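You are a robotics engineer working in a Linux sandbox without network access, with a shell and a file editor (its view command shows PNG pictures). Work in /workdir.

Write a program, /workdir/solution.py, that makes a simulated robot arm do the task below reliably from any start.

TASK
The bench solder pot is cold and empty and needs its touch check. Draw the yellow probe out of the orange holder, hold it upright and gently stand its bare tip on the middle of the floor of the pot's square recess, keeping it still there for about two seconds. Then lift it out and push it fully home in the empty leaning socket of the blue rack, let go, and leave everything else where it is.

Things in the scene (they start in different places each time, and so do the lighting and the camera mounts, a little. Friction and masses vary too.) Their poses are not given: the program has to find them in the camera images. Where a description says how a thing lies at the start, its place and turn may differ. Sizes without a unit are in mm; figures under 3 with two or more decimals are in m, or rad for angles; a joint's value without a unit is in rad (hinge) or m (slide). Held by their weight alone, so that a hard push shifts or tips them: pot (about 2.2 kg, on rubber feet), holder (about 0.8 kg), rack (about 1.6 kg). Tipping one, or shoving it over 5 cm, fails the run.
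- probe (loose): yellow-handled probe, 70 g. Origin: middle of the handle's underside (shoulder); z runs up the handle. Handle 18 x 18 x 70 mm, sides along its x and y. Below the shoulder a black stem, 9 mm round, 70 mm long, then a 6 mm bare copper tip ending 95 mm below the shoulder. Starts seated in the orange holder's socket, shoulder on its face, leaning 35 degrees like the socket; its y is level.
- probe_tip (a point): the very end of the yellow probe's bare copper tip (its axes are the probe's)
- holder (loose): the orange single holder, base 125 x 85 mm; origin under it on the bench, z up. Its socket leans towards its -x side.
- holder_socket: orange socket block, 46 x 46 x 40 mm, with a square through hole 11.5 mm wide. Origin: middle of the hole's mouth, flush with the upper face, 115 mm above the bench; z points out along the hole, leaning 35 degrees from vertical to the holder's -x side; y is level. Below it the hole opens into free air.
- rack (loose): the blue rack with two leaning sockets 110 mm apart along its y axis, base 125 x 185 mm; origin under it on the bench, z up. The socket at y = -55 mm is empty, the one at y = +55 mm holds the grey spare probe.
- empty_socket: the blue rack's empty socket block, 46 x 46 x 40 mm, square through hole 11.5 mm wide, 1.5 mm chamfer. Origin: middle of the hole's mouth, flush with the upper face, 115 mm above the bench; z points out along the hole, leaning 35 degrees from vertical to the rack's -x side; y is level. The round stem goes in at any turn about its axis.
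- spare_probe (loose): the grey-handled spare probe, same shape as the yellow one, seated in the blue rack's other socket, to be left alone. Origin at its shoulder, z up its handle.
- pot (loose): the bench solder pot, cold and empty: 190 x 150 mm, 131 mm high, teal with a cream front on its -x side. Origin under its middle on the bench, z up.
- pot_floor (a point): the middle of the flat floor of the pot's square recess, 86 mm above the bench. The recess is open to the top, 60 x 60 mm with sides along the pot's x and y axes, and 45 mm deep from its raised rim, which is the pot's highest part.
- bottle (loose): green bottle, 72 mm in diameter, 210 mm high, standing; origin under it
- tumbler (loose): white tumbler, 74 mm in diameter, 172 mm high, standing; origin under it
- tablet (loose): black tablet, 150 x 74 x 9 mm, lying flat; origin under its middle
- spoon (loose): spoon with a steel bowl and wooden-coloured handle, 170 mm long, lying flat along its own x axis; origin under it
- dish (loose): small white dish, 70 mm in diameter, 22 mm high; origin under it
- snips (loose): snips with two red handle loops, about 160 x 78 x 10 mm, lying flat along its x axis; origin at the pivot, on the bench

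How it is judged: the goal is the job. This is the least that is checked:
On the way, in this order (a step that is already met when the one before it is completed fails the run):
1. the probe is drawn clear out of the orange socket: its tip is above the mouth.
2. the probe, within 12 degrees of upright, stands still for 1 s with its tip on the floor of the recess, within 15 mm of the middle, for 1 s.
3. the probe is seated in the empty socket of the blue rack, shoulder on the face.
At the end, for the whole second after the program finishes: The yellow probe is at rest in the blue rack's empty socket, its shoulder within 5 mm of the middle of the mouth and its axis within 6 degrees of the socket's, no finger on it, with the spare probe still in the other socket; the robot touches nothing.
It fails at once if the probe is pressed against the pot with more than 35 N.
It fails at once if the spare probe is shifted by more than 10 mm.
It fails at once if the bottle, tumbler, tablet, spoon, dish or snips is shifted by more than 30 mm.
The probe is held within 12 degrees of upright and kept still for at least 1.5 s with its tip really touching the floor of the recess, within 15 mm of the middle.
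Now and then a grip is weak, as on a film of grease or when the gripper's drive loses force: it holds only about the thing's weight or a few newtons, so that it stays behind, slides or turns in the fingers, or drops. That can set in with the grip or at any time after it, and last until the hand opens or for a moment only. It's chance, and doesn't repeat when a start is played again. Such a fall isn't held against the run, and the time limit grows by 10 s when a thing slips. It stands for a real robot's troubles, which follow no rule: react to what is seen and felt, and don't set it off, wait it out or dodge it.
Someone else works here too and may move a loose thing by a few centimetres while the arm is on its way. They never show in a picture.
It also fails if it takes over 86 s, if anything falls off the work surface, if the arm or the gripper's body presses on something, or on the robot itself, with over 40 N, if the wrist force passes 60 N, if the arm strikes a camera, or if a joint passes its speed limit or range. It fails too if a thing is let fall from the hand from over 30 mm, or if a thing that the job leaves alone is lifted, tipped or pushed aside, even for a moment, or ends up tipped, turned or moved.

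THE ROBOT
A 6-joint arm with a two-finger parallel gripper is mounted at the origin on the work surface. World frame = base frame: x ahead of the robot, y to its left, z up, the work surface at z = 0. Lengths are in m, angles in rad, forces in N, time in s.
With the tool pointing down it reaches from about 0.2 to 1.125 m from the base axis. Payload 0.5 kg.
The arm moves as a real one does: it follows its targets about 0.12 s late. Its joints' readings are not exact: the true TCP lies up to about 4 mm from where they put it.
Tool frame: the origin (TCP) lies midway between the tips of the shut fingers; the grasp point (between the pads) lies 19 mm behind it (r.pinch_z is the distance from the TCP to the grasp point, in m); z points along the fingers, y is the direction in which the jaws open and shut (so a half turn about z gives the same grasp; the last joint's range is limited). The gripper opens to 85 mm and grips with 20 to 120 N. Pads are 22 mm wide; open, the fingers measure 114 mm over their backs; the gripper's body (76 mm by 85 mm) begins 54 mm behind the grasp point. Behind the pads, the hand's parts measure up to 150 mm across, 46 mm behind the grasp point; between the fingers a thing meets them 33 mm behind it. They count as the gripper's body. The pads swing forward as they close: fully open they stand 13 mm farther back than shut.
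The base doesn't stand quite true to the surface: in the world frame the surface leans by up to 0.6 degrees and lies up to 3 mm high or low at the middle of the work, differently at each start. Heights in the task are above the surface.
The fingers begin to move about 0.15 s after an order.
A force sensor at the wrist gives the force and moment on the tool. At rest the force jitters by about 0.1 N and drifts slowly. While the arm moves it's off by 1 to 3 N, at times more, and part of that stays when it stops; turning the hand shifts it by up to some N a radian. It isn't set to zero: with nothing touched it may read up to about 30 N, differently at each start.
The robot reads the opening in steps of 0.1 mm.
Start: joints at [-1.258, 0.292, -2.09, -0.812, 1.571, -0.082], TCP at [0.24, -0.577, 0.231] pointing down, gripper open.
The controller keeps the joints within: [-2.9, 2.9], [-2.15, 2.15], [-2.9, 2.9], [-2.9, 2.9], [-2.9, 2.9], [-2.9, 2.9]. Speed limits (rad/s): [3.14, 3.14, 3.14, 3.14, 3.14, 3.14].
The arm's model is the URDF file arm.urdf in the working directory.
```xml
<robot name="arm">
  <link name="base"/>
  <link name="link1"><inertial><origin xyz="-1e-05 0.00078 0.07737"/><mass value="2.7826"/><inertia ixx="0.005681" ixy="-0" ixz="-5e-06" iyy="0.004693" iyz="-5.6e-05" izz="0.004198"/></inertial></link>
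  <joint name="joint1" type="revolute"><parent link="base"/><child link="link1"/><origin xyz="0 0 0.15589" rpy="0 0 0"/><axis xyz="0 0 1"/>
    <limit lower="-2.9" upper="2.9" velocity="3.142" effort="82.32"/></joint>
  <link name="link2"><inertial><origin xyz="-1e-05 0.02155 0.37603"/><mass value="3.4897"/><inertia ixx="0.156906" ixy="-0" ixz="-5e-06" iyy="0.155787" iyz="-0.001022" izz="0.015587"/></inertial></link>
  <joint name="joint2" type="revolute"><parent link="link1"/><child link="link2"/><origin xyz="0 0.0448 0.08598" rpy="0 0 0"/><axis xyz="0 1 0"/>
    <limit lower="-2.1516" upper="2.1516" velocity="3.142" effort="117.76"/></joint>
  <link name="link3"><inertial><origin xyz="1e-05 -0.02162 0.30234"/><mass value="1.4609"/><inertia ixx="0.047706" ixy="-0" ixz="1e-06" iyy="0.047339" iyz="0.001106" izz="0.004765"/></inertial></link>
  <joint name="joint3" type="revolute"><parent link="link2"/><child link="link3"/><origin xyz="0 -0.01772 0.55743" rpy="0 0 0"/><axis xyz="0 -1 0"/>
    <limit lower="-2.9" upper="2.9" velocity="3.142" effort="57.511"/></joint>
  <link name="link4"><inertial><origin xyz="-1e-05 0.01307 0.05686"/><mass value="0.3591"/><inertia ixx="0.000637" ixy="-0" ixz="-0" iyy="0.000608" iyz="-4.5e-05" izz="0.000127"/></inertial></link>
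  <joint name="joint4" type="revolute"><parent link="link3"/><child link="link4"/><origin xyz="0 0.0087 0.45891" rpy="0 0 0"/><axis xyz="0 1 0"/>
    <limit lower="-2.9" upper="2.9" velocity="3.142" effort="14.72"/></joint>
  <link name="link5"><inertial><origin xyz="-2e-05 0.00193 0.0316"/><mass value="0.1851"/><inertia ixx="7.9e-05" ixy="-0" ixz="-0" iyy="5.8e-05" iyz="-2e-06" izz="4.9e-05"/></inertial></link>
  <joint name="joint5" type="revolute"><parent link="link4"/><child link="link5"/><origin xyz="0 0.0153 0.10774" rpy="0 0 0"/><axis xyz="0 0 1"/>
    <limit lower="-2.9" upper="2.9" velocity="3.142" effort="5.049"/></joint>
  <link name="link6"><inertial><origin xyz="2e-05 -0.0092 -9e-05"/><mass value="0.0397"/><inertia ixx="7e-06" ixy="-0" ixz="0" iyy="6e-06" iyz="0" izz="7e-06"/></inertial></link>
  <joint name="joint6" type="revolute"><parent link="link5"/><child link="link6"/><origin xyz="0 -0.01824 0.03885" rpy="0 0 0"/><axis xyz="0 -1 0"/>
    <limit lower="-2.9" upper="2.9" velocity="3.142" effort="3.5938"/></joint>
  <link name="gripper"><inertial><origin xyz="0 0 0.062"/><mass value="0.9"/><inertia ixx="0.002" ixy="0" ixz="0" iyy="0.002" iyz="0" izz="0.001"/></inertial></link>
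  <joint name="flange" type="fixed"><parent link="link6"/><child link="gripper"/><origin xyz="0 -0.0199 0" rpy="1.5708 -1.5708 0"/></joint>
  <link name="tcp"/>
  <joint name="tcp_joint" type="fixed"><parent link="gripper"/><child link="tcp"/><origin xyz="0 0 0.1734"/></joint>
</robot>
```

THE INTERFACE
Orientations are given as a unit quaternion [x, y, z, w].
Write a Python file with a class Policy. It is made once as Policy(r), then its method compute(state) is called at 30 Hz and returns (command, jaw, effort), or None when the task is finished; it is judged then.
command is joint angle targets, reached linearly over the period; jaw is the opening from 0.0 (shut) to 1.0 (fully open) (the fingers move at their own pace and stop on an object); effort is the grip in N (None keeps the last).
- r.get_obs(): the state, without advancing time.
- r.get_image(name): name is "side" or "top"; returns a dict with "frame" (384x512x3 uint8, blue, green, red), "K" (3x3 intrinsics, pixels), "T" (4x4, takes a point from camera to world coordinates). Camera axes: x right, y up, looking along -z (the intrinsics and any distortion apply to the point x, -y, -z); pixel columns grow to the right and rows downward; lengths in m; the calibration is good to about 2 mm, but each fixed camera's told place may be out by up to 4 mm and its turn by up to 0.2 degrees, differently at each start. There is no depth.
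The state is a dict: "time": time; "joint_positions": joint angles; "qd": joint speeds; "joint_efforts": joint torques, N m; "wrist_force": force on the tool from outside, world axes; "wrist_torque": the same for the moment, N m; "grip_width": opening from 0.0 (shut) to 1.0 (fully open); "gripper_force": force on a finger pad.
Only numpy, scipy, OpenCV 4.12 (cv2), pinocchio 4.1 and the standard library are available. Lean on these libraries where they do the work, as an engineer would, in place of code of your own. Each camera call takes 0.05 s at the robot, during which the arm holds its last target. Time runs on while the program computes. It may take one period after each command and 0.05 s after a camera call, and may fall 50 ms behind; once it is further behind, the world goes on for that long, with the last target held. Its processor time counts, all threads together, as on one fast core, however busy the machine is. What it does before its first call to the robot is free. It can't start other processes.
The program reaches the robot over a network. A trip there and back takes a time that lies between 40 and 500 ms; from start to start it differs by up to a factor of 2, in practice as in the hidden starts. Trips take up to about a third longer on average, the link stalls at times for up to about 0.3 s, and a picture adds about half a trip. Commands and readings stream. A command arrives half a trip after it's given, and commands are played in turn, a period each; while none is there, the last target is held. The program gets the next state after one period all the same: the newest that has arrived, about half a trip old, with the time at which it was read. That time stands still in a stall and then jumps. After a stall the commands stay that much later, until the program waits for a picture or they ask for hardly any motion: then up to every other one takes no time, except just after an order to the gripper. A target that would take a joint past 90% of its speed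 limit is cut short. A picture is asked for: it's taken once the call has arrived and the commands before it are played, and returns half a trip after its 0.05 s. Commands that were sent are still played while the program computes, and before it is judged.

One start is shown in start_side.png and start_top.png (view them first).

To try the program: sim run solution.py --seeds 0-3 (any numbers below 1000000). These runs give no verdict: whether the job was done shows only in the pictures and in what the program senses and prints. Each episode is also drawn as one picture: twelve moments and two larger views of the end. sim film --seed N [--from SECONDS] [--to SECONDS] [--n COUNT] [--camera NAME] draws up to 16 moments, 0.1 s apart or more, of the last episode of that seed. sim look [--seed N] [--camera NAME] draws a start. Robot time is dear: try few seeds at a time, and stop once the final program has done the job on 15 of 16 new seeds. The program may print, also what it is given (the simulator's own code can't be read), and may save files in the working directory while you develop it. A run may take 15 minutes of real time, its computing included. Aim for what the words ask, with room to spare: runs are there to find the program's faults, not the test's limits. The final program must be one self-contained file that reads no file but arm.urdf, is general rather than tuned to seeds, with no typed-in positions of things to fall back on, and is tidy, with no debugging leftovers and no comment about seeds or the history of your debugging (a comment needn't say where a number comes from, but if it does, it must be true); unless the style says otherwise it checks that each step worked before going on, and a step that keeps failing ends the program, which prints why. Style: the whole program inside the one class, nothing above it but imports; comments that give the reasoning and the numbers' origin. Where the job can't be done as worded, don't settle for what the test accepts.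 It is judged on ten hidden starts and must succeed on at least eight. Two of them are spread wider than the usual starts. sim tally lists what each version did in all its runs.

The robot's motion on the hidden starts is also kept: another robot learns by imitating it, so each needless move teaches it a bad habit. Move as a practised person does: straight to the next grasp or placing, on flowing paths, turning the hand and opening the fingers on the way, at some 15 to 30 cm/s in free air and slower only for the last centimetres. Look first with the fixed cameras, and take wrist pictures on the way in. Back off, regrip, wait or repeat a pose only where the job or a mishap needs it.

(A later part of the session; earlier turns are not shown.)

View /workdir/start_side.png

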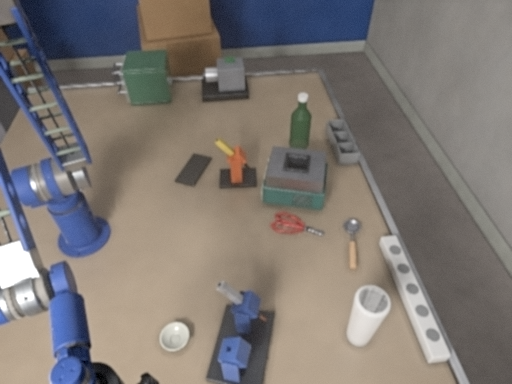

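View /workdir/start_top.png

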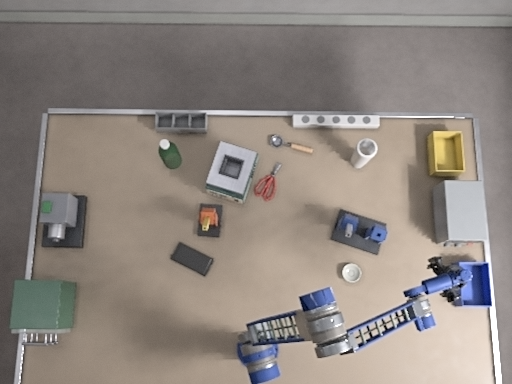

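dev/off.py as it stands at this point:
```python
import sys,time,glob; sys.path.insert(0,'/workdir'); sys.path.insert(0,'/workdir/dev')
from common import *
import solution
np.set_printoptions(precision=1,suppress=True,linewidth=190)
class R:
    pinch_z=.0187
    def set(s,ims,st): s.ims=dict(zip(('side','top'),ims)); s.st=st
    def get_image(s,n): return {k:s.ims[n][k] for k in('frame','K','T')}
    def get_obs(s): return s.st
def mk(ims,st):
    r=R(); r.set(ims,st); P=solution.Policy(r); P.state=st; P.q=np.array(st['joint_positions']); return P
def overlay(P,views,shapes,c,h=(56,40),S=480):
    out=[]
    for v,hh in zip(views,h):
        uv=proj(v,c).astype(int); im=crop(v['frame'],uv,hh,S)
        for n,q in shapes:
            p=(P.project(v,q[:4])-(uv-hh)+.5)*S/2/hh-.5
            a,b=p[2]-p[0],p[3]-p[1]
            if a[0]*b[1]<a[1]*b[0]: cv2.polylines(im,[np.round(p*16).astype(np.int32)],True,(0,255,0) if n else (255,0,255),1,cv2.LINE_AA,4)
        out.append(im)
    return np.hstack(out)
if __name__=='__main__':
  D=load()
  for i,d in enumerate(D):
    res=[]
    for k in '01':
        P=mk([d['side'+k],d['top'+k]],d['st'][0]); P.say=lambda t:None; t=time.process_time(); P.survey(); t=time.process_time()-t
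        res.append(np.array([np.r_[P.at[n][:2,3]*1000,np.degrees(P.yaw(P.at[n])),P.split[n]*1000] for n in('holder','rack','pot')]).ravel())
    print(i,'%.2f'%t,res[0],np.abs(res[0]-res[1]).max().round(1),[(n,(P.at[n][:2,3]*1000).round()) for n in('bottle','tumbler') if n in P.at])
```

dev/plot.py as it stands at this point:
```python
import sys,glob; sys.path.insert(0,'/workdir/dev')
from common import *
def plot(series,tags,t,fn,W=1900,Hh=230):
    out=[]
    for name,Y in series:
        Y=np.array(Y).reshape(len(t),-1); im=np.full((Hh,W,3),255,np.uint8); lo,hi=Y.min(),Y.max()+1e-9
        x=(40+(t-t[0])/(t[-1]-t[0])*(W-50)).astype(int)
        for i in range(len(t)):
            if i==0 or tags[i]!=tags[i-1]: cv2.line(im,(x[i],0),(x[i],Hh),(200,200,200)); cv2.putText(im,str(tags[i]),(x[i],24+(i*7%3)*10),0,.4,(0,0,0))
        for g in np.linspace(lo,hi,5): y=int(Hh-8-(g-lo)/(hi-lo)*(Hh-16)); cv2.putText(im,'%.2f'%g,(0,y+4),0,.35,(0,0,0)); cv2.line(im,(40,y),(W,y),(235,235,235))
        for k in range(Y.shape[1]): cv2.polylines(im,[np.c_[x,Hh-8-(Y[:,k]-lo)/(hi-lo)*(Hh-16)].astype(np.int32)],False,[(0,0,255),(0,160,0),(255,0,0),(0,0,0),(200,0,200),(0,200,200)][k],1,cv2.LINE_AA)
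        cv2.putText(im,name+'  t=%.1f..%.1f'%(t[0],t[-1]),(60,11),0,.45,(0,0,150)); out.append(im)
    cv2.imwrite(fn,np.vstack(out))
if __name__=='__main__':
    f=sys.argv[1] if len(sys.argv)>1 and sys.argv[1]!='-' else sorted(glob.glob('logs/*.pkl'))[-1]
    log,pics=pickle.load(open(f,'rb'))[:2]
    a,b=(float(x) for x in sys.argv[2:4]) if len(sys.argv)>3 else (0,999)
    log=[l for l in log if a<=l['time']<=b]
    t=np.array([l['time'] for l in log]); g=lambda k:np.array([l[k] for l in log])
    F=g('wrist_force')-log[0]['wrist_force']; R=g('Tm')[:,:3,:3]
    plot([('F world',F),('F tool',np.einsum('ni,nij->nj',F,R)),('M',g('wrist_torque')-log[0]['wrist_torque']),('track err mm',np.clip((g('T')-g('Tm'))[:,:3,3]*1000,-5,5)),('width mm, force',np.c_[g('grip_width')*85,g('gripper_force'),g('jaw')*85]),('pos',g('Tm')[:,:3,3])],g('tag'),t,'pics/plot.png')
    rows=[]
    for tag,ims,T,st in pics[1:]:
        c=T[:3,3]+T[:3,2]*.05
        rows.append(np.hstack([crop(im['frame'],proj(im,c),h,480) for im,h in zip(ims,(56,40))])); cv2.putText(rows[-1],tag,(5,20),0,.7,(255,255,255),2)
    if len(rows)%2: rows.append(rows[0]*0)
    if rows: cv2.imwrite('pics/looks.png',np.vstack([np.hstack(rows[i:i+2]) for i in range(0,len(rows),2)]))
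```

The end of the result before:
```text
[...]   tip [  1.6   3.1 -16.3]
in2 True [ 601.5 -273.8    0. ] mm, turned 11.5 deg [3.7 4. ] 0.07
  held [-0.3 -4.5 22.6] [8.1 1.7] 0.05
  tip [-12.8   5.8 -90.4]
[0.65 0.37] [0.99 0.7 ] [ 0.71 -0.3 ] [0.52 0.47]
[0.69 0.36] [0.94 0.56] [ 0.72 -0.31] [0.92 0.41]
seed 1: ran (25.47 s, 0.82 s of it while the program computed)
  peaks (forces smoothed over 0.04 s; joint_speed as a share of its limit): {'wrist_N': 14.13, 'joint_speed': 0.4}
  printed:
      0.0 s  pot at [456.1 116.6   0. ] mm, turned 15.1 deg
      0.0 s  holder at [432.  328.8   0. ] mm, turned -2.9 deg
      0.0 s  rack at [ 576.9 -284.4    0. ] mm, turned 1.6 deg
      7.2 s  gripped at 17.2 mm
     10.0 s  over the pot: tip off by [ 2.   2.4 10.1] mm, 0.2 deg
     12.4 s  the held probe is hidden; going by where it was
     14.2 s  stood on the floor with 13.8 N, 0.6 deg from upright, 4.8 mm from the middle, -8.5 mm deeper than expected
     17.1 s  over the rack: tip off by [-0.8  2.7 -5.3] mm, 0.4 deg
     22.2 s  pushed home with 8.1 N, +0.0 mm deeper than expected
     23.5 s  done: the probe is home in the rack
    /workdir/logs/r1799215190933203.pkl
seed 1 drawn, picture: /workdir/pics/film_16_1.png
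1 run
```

```bash
cd /workdir; cat > dev/replay.py <<'E'
from off import *
f=sys.argv[1] if len(sys.argv)>1 and sys.argv[1]!='-' else sorted(glob.glob('logs/r*.pkl'))[-1]
log,pics,said=pickle.load(open(f,'rb'))
rows=[]
for i,(tag,ims,T,st) in enumerate(pics):
    if i==0: continue
    P=mk(ims,st); P.at=dict(st['at']); P.split=dict(st['split']); P.held=st['held']; views=P.look()
    for v,im in zip(views,ims): v['hand']=im['hand']
    c=T[:3,3]+T[:3,2]*.06
    name=min(P.split,key=lambda n:np.linalg.norm(P.at[n][:2,3]-c[:2])); ok=P.relocate(views,name)
    print(tag,name,ok,P.describe(P.at[name]),P.split[name]*1000,'lag',[(v['hand']-T)[:3,3]*1000 for v in views])
    sh=P.put(P.at[name],P.shapes[name]) if len(sys.argv)<3 else []
    if P.held is not None:
        h0=P.held; pr=P.measure_held(views,name); print('  held',h0[:3,3]*1000,P.held[:3,3]*1000,np.degrees(P.held[:2,2]))
    else: pr=P.find_probe(views); print('  found',None if pr is None else P.socket_around(pr))
    if pr is not None: sh=sh+P.put(pr,P.shapes['probe'][:7]+P.shapes['probe'][7::4])
    if pr is not None: c=pr[:3,3]
    rows.append(overlay(P,P.trued(views,name),sh,c)); cv2.putText(rows[-1],tag,(5,20),0,.7,(255,255,255),2)
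rows.append(rows[0]*0)
cv2.imwrite('pics/looks.png',np.vstack([np.hstack(rows[i:i+2]) for i in range(0,len(rows)-1,2)]))
E
sed -i "s#glob('logs/\*.pkl')#glob('logs/r*.pkl')#" dev/plot.py; python dev/plot.py; python dev/replay.py - x
```

View /workdir/pics/looks.png

View /workdir/pics/plot.png

```text
4.7 holder True [432.8 328.8   0. ] mm, turned -2.8 deg [  4.1 -15. ] lag [array([-1.6,  0.1,  1.8]), array([-0.9,  0.6,  0.3])]
  found ('holder', np.float64(0.001770118584150937))
10.0 pot True [455.9 116.7   0. ] mm, turned 14.4 deg [  5.2 -17.4] lag [array([0.2, 0.8, 1.5]), array([0.1, 0.4, 0.4])]
  held [ 0.   0.  27.3] [ 1.1 -2.7 18.1] [-0.4 -0. ]
12.4 pot True [456.  116.4   0. ] mm, turned 14.3 deg [  5.4 -17.6] lag [array([ 3.8,  0.5, -0.4]), array([ 3.8,  0.5, -0.4])]
 12.9 s  the held probe is hidden; going by where it was
  held [ 1.3 -2.1 17.5] [ 1.3 -2.1 17.5] [-0.2 -0. ]
17.1 rack True [ 576.9 -284.3    0. ] mm, turned 1.5 deg [  4.7 -13.3] lag [array([-1.8, -2. ,  0.5]), array([-1. , -1. ,  0.7])]
  held [ 1.3 -2.1 17.5] [ 0.4 -6.8 23.9] [-0.5 -0.4]
23.5 rack True [ 578.7 -284.5    0. ] mm, turned 3.0 deg [  4.6 -13.3] lag [array([ 0.3,  0.3, -0.3]), array([ 0. ,  0. , -0.3])]
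  found ('rack', np.float64(0.0015784360232381778))
```

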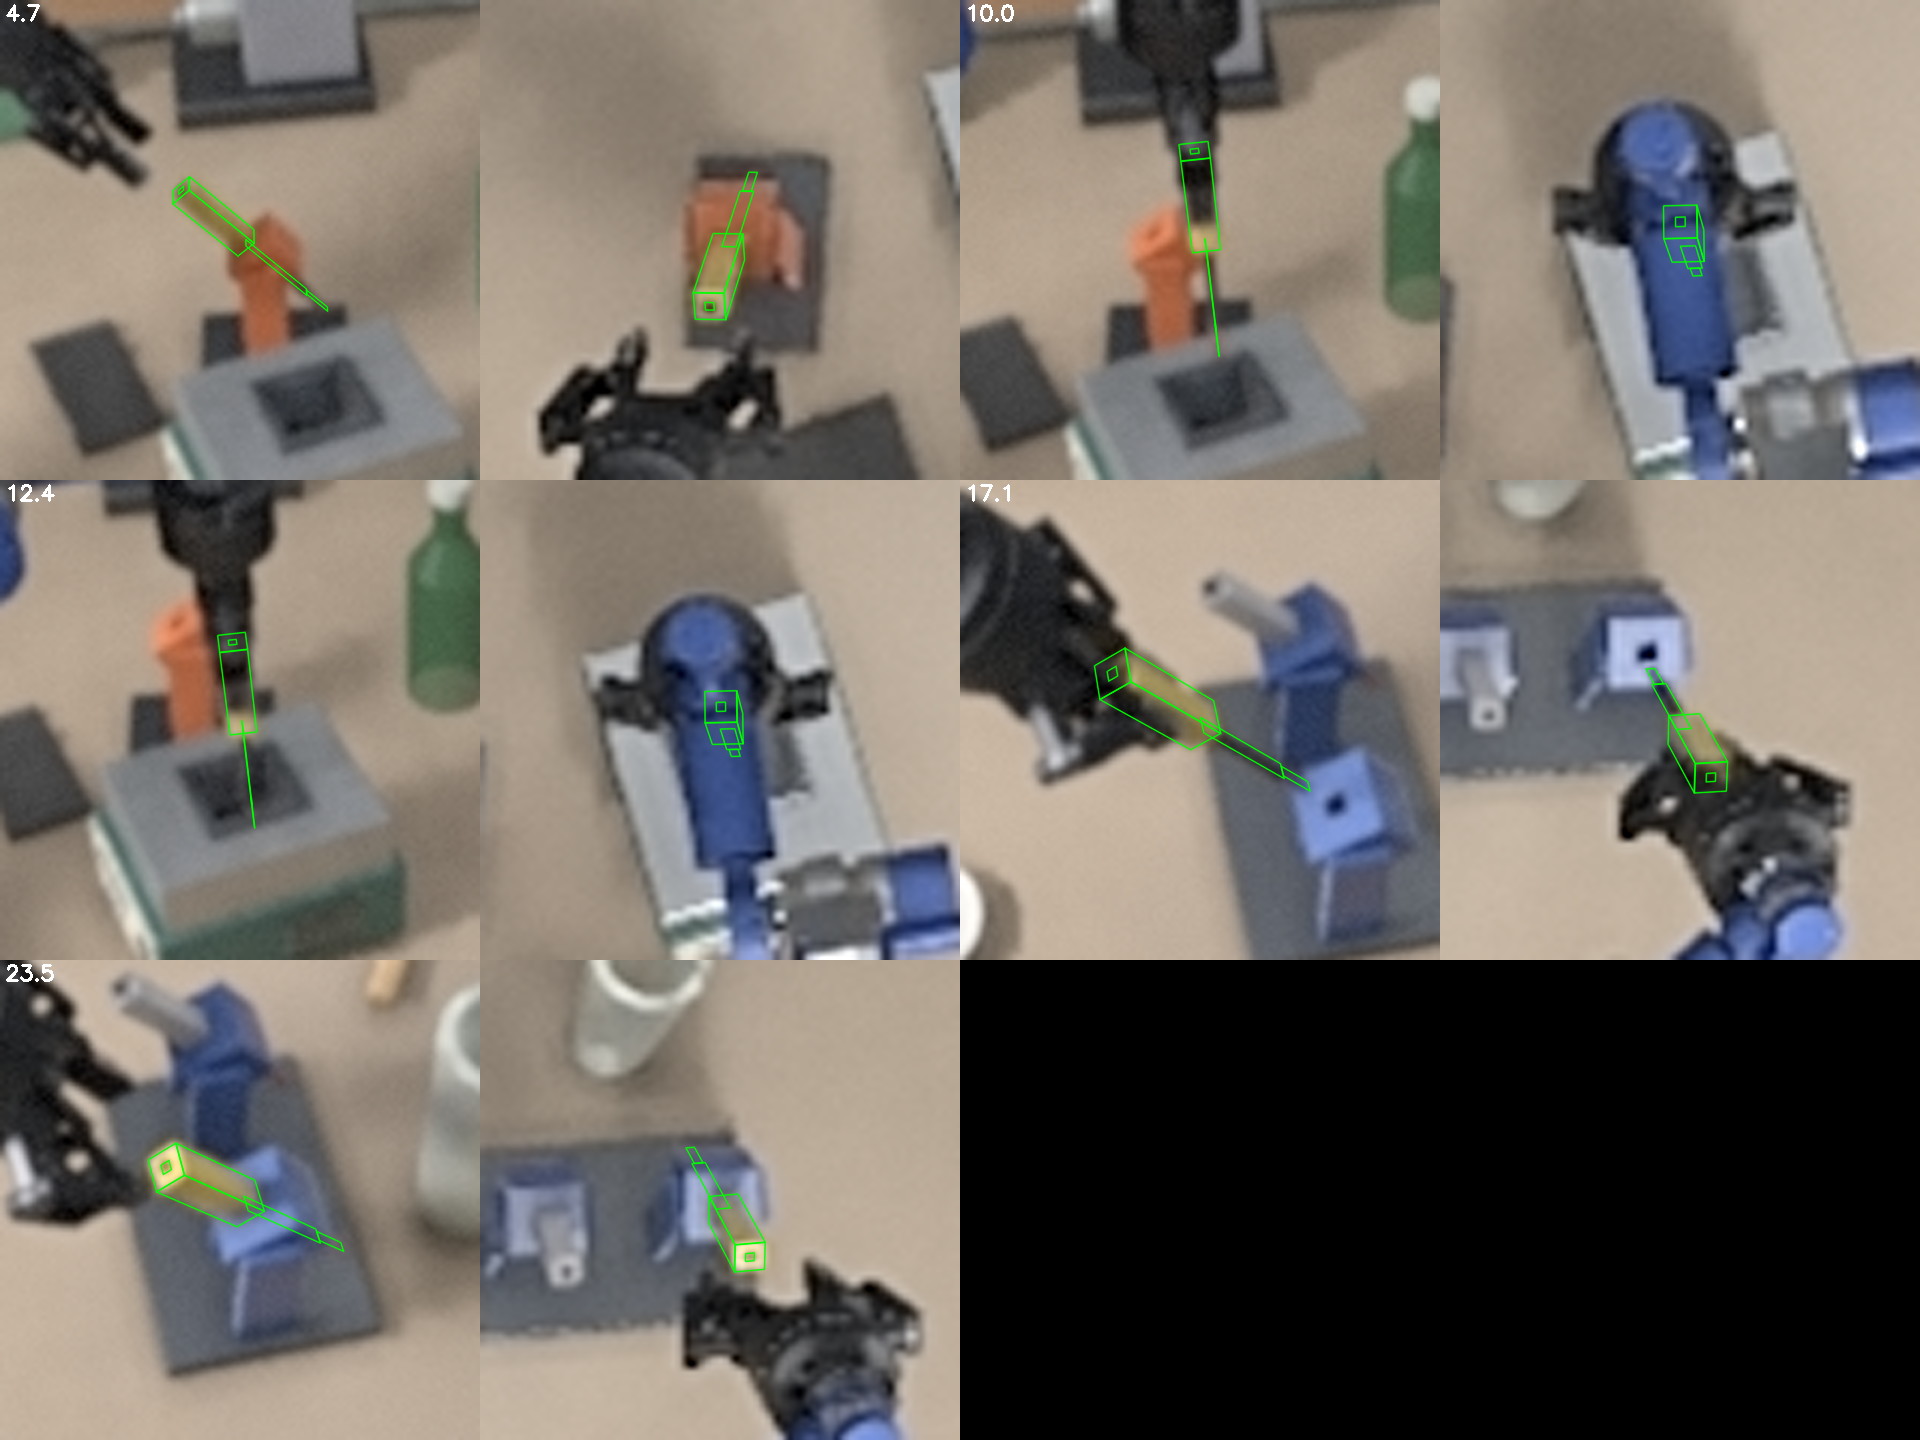

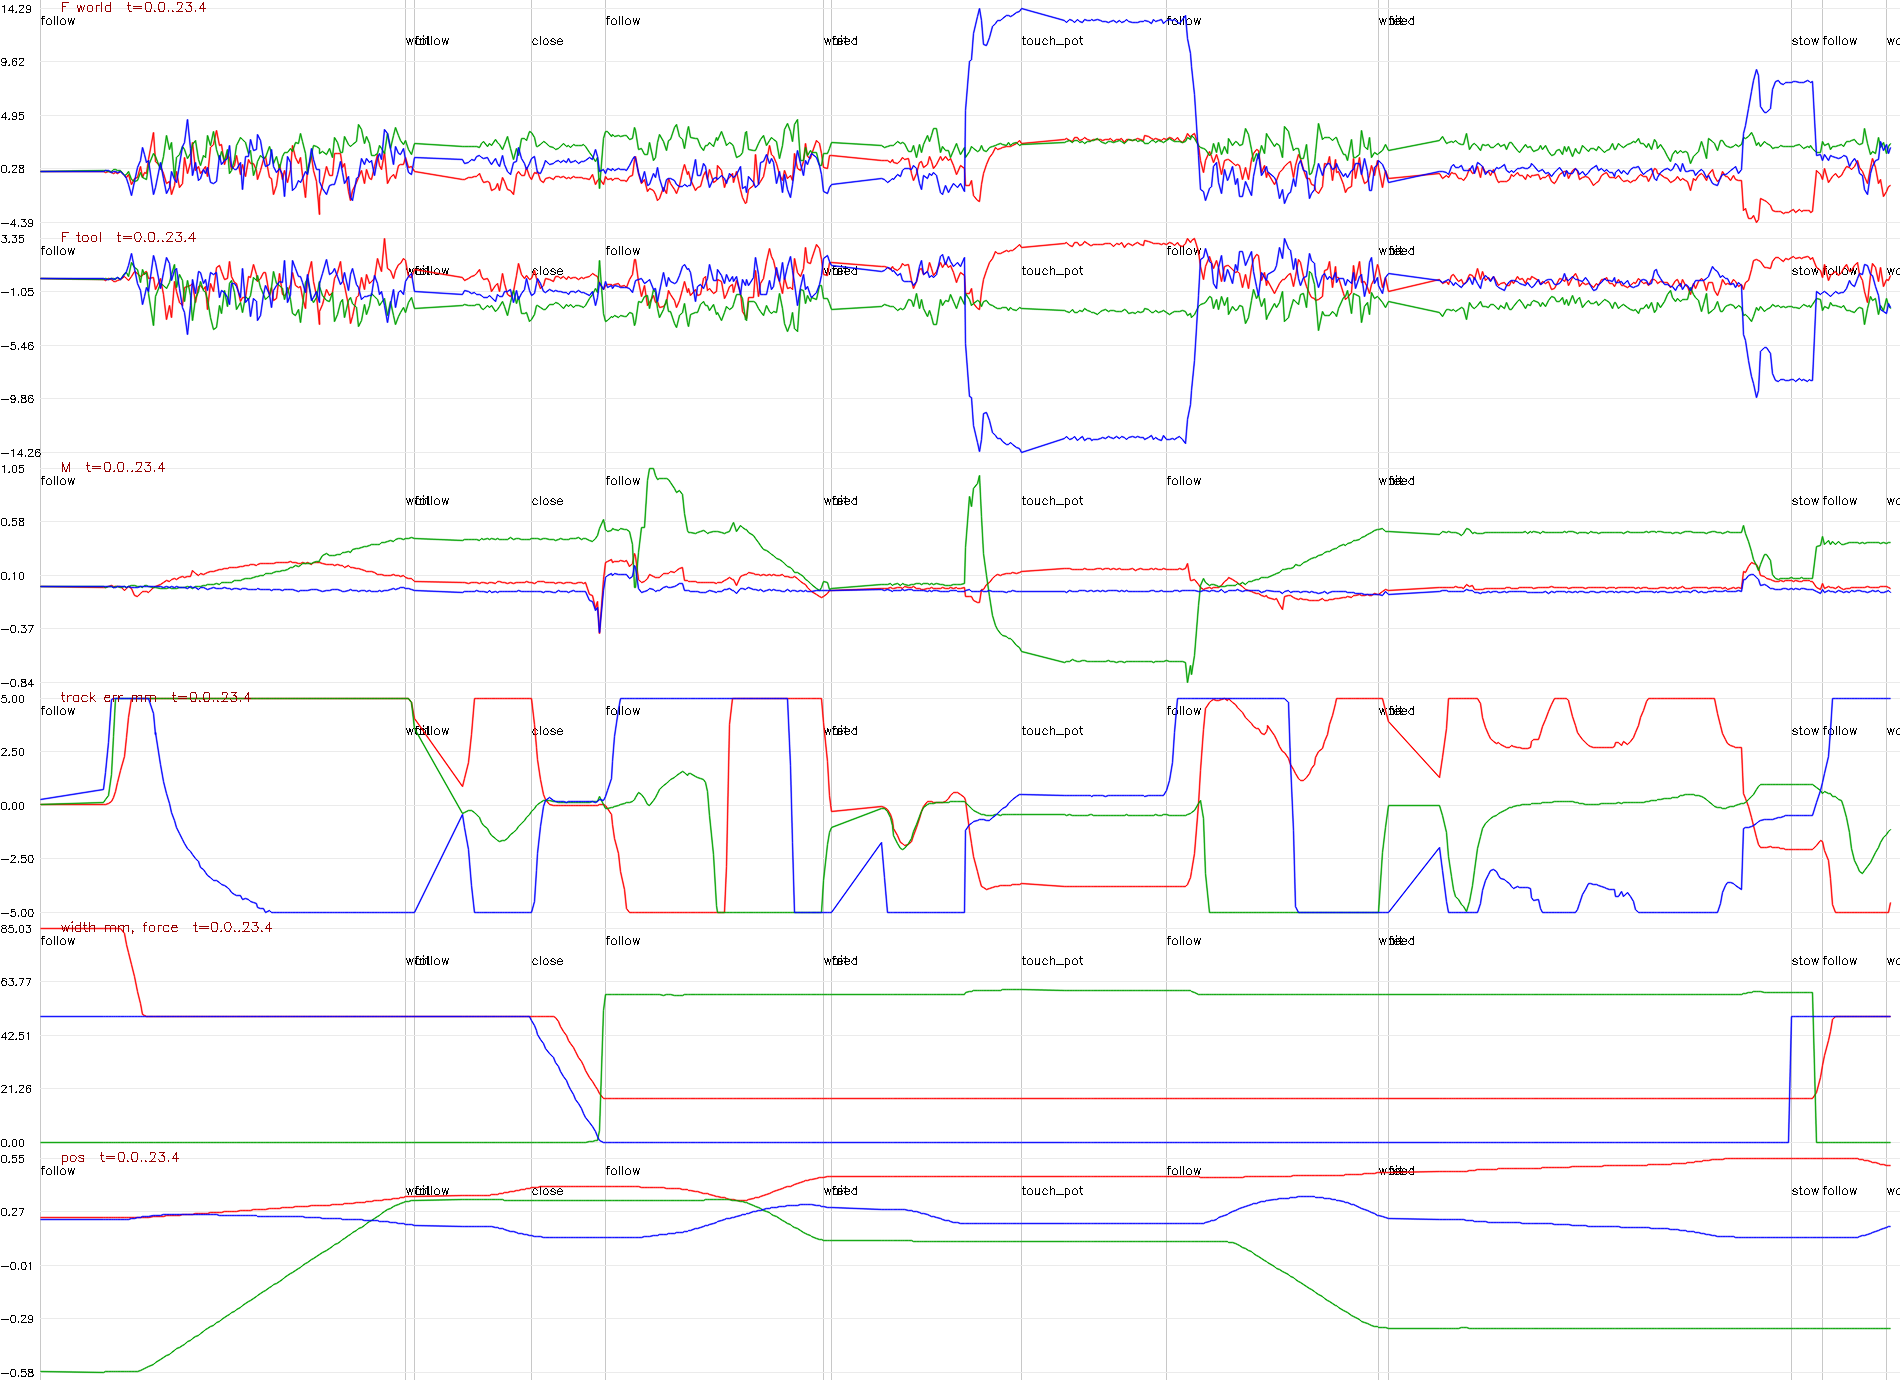

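```bash
cd /workdir; sim tally | tail -3; cat > dev/col.py <<'E'
from off import *
np.set_printoptions(precision=2)
def feats(P,v):
    f=v['frame']; b=P.grid(np.arange(.3,.8,.02),np.arange(-.5,.5,.02),[0]); u,w=np.clip(P.project(v,b),0,(511,383)).astype(int).T
    L=np.log((f+4.)/(np.median(f[w,u],0)+4)); b,g,r=L.transpose(2,0,1); return np.dstack([r-b,g-(r+b)/2,(r+g+b)/3])
def samp(P,v,pts):
    u,w=np.round(P.project(v,pts)).astype(int).T; return feats(P,v)[w,u]
for d in load():
    P=mk([d['side0'],d['top0']],d['st'][0]); P.say=lambda t:0; P.survey(); V=P.trued(P.look(),'holder')
    pts=P.apply(P.seated('holder'),P.handle_marks[0][1]); o=P.apply(P.at['holder'],P.marks['holder'][0][1])
    print(*[np.percentile(samp(P,v,pts),[15,50],axis=0)[:,:2].ravel() for v in V],'orange',*[np.percentile(samp(P,v,o),[50,80],axis=0)[:,:2].ravel() for v in V])
log,pics,said=pickle.load(open(sorted(glob.glob('logs/r*.pkl'))[-1],'rb'))
for i in (2,3):
    tag,ims,T,st=pics[i]; P=mk(ims,st); P.split=st['split']; v=P.trued(P.look(),'pot')[0]
    print(samp(P,v,P.apply(T@pics[3][3]['held'],P.grid([-4,0,4],[-9],[5,10,15])/1000)).T)
a,b=pics[0][1][1],pics[-1][1][1]; c=proj(a,[.577,-.284,0]); A=crop(a['frame'],c,36,600); B=crop(b['frame'],c,36,600)
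a,b=pics[0][1][0],pics[-1][1][0]; c=proj(a,[.577,-.284,0.03]); A2=crop(a['frame'],c,56,600); B2=crop(b['frame'],c,56,600)
df=lambda A,B:np.clip(128+2*(A.astype(int)-B),0,255).astype('uint8')
cv2.imwrite('pics/d.png',np.vstack([np.hstack([A,B,df(A,B)]),np.hstack([A2,B2,df(A2,B2)])]))
E
python dev/col.py
```

View /workdir/pics/d.png

```text
version 3, dev/exp1.py: 1 runs, on seeds 4; peak wrist force 10 N, highest fall 0 mm, largest shift of a thing to be left alone 2 mm
version 4, dev/wrap.py: 1 runs, on seeds 1; peak wrist force 14 N, highest fall 0 mm, largest shift of a thing to be left alone 2 mm
The program as it stands hasn't run.
[0.31 0.12 0.41 0.16] [0.2  0.07 0.46 0.1 ] orange [ 0.68 -0.07  0.71 -0.04] [ 0.51 -0.08  0.61 -0.06]
[0.3  0.14 0.4  0.17] [0.27 0.11 0.4  0.13] orange [ 0.66 -0.06  0.72  0.04] [ 0.6  -0.08  0.65 -0.06]
[0.25 0.13 0.36 0.17] [0.25 0.11 0.36 0.13] orange [ 0.61 -0.05  0.65 -0.02] [ 0.58 -0.07  0.73  0.03]
[0.34 0.14 0.42 0.19] [0.21 0.1  0.41 0.11] orange [ 0.69 -0.06  0.77  0.04] [ 0.56 -0.08  0.62 -0.04]
[0.28 0.14 0.38 0.17] [0.28 0.11 0.38 0.14] orange [ 0.67 -0.05  0.72 -0.02] [ 0.62 -0.06  0.7  -0.03]
[0.3  0.13 0.39 0.16] [0.28 0.12 0.39 0.13] orange [ 0.66 -0.06  0.7  -0.01] [ 0.6  -0.06  0.65 -0.02]
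[0.3  0.14 0.38 0.16] [0.28 0.08 0.43 0.11] orange [ 0.57 -0.06  0.63  0.08] [ 0.55 -0.08  0.63 -0.06]
[0.39 0.17 0.42 0.19] [0.28 0.09 0.34 0.11] orange [ 0.58 -0.07  0.66  0.05] [ 0.54 -0.08  0.64  0.03]
[0.37 0.18 0.44 0.2 ] [0.19 0.07 0.26 0.08] orange [ 0.69 -0.05  0.77  0.13] [ 0.49 -0.06  0.6  -0.02]
[0.36 0.14 0.4  0.17] [0.22 0.05 0.43 0.09] orange [ 0.62 -0.07  0.64  0.05] [ 0.51 -0.09  0.55 -0.07]
[0.3  0.13 0.36 0.16] [0.27 0.09 0.35 0.12] orange [ 0.54 -0.07  0.57 -0.02] [ 0.48 -0.09  0.6  -0.04]
[0.37 0.16 0.43 0.18] [0.26 0.07 0.34 0.09] orange [ 0.6  -0.07  0.62  0.01] [ 0.48 -0.08  0.59 -0.03]
[0.35 0.12 0.42 0.16] [0.3  0.09 0.43 0.13] orange [ 0.68 -0.08  0.72 -0.05] [ 0.57 -0.09  0.66 -0.04]
[0.41 0.15 0.46 0.18] [0.2  0.07 0.34 0.09] orange [ 0.69 -0.08  0.73  0.04] [ 0.41 -0.08  0.47 -0.04]
[[ 0.34  0.3   0.26  0.31  0.31  0.29  0.27  0.28  0.25]
 [ 0.08  0.1   0.08  0.12  0.14  0.12  0.12  0.13  0.12]
 [ 0.04  0.06  0.02 -0.03 -0.03 -0.05 -0.05 -0.03 -0.07]]
[[ 0.06  0.11  0.11  0.17  0.19  0.13  0.2   0.21  0.19]
 [ 0.07  0.07  0.06  0.11  0.1   0.08  0.12  0.11  0.11]
 [-0.04 -0.06 -0.12  0.04 -0.01 -0.09  0.02 -0.04 -0.15]]
```

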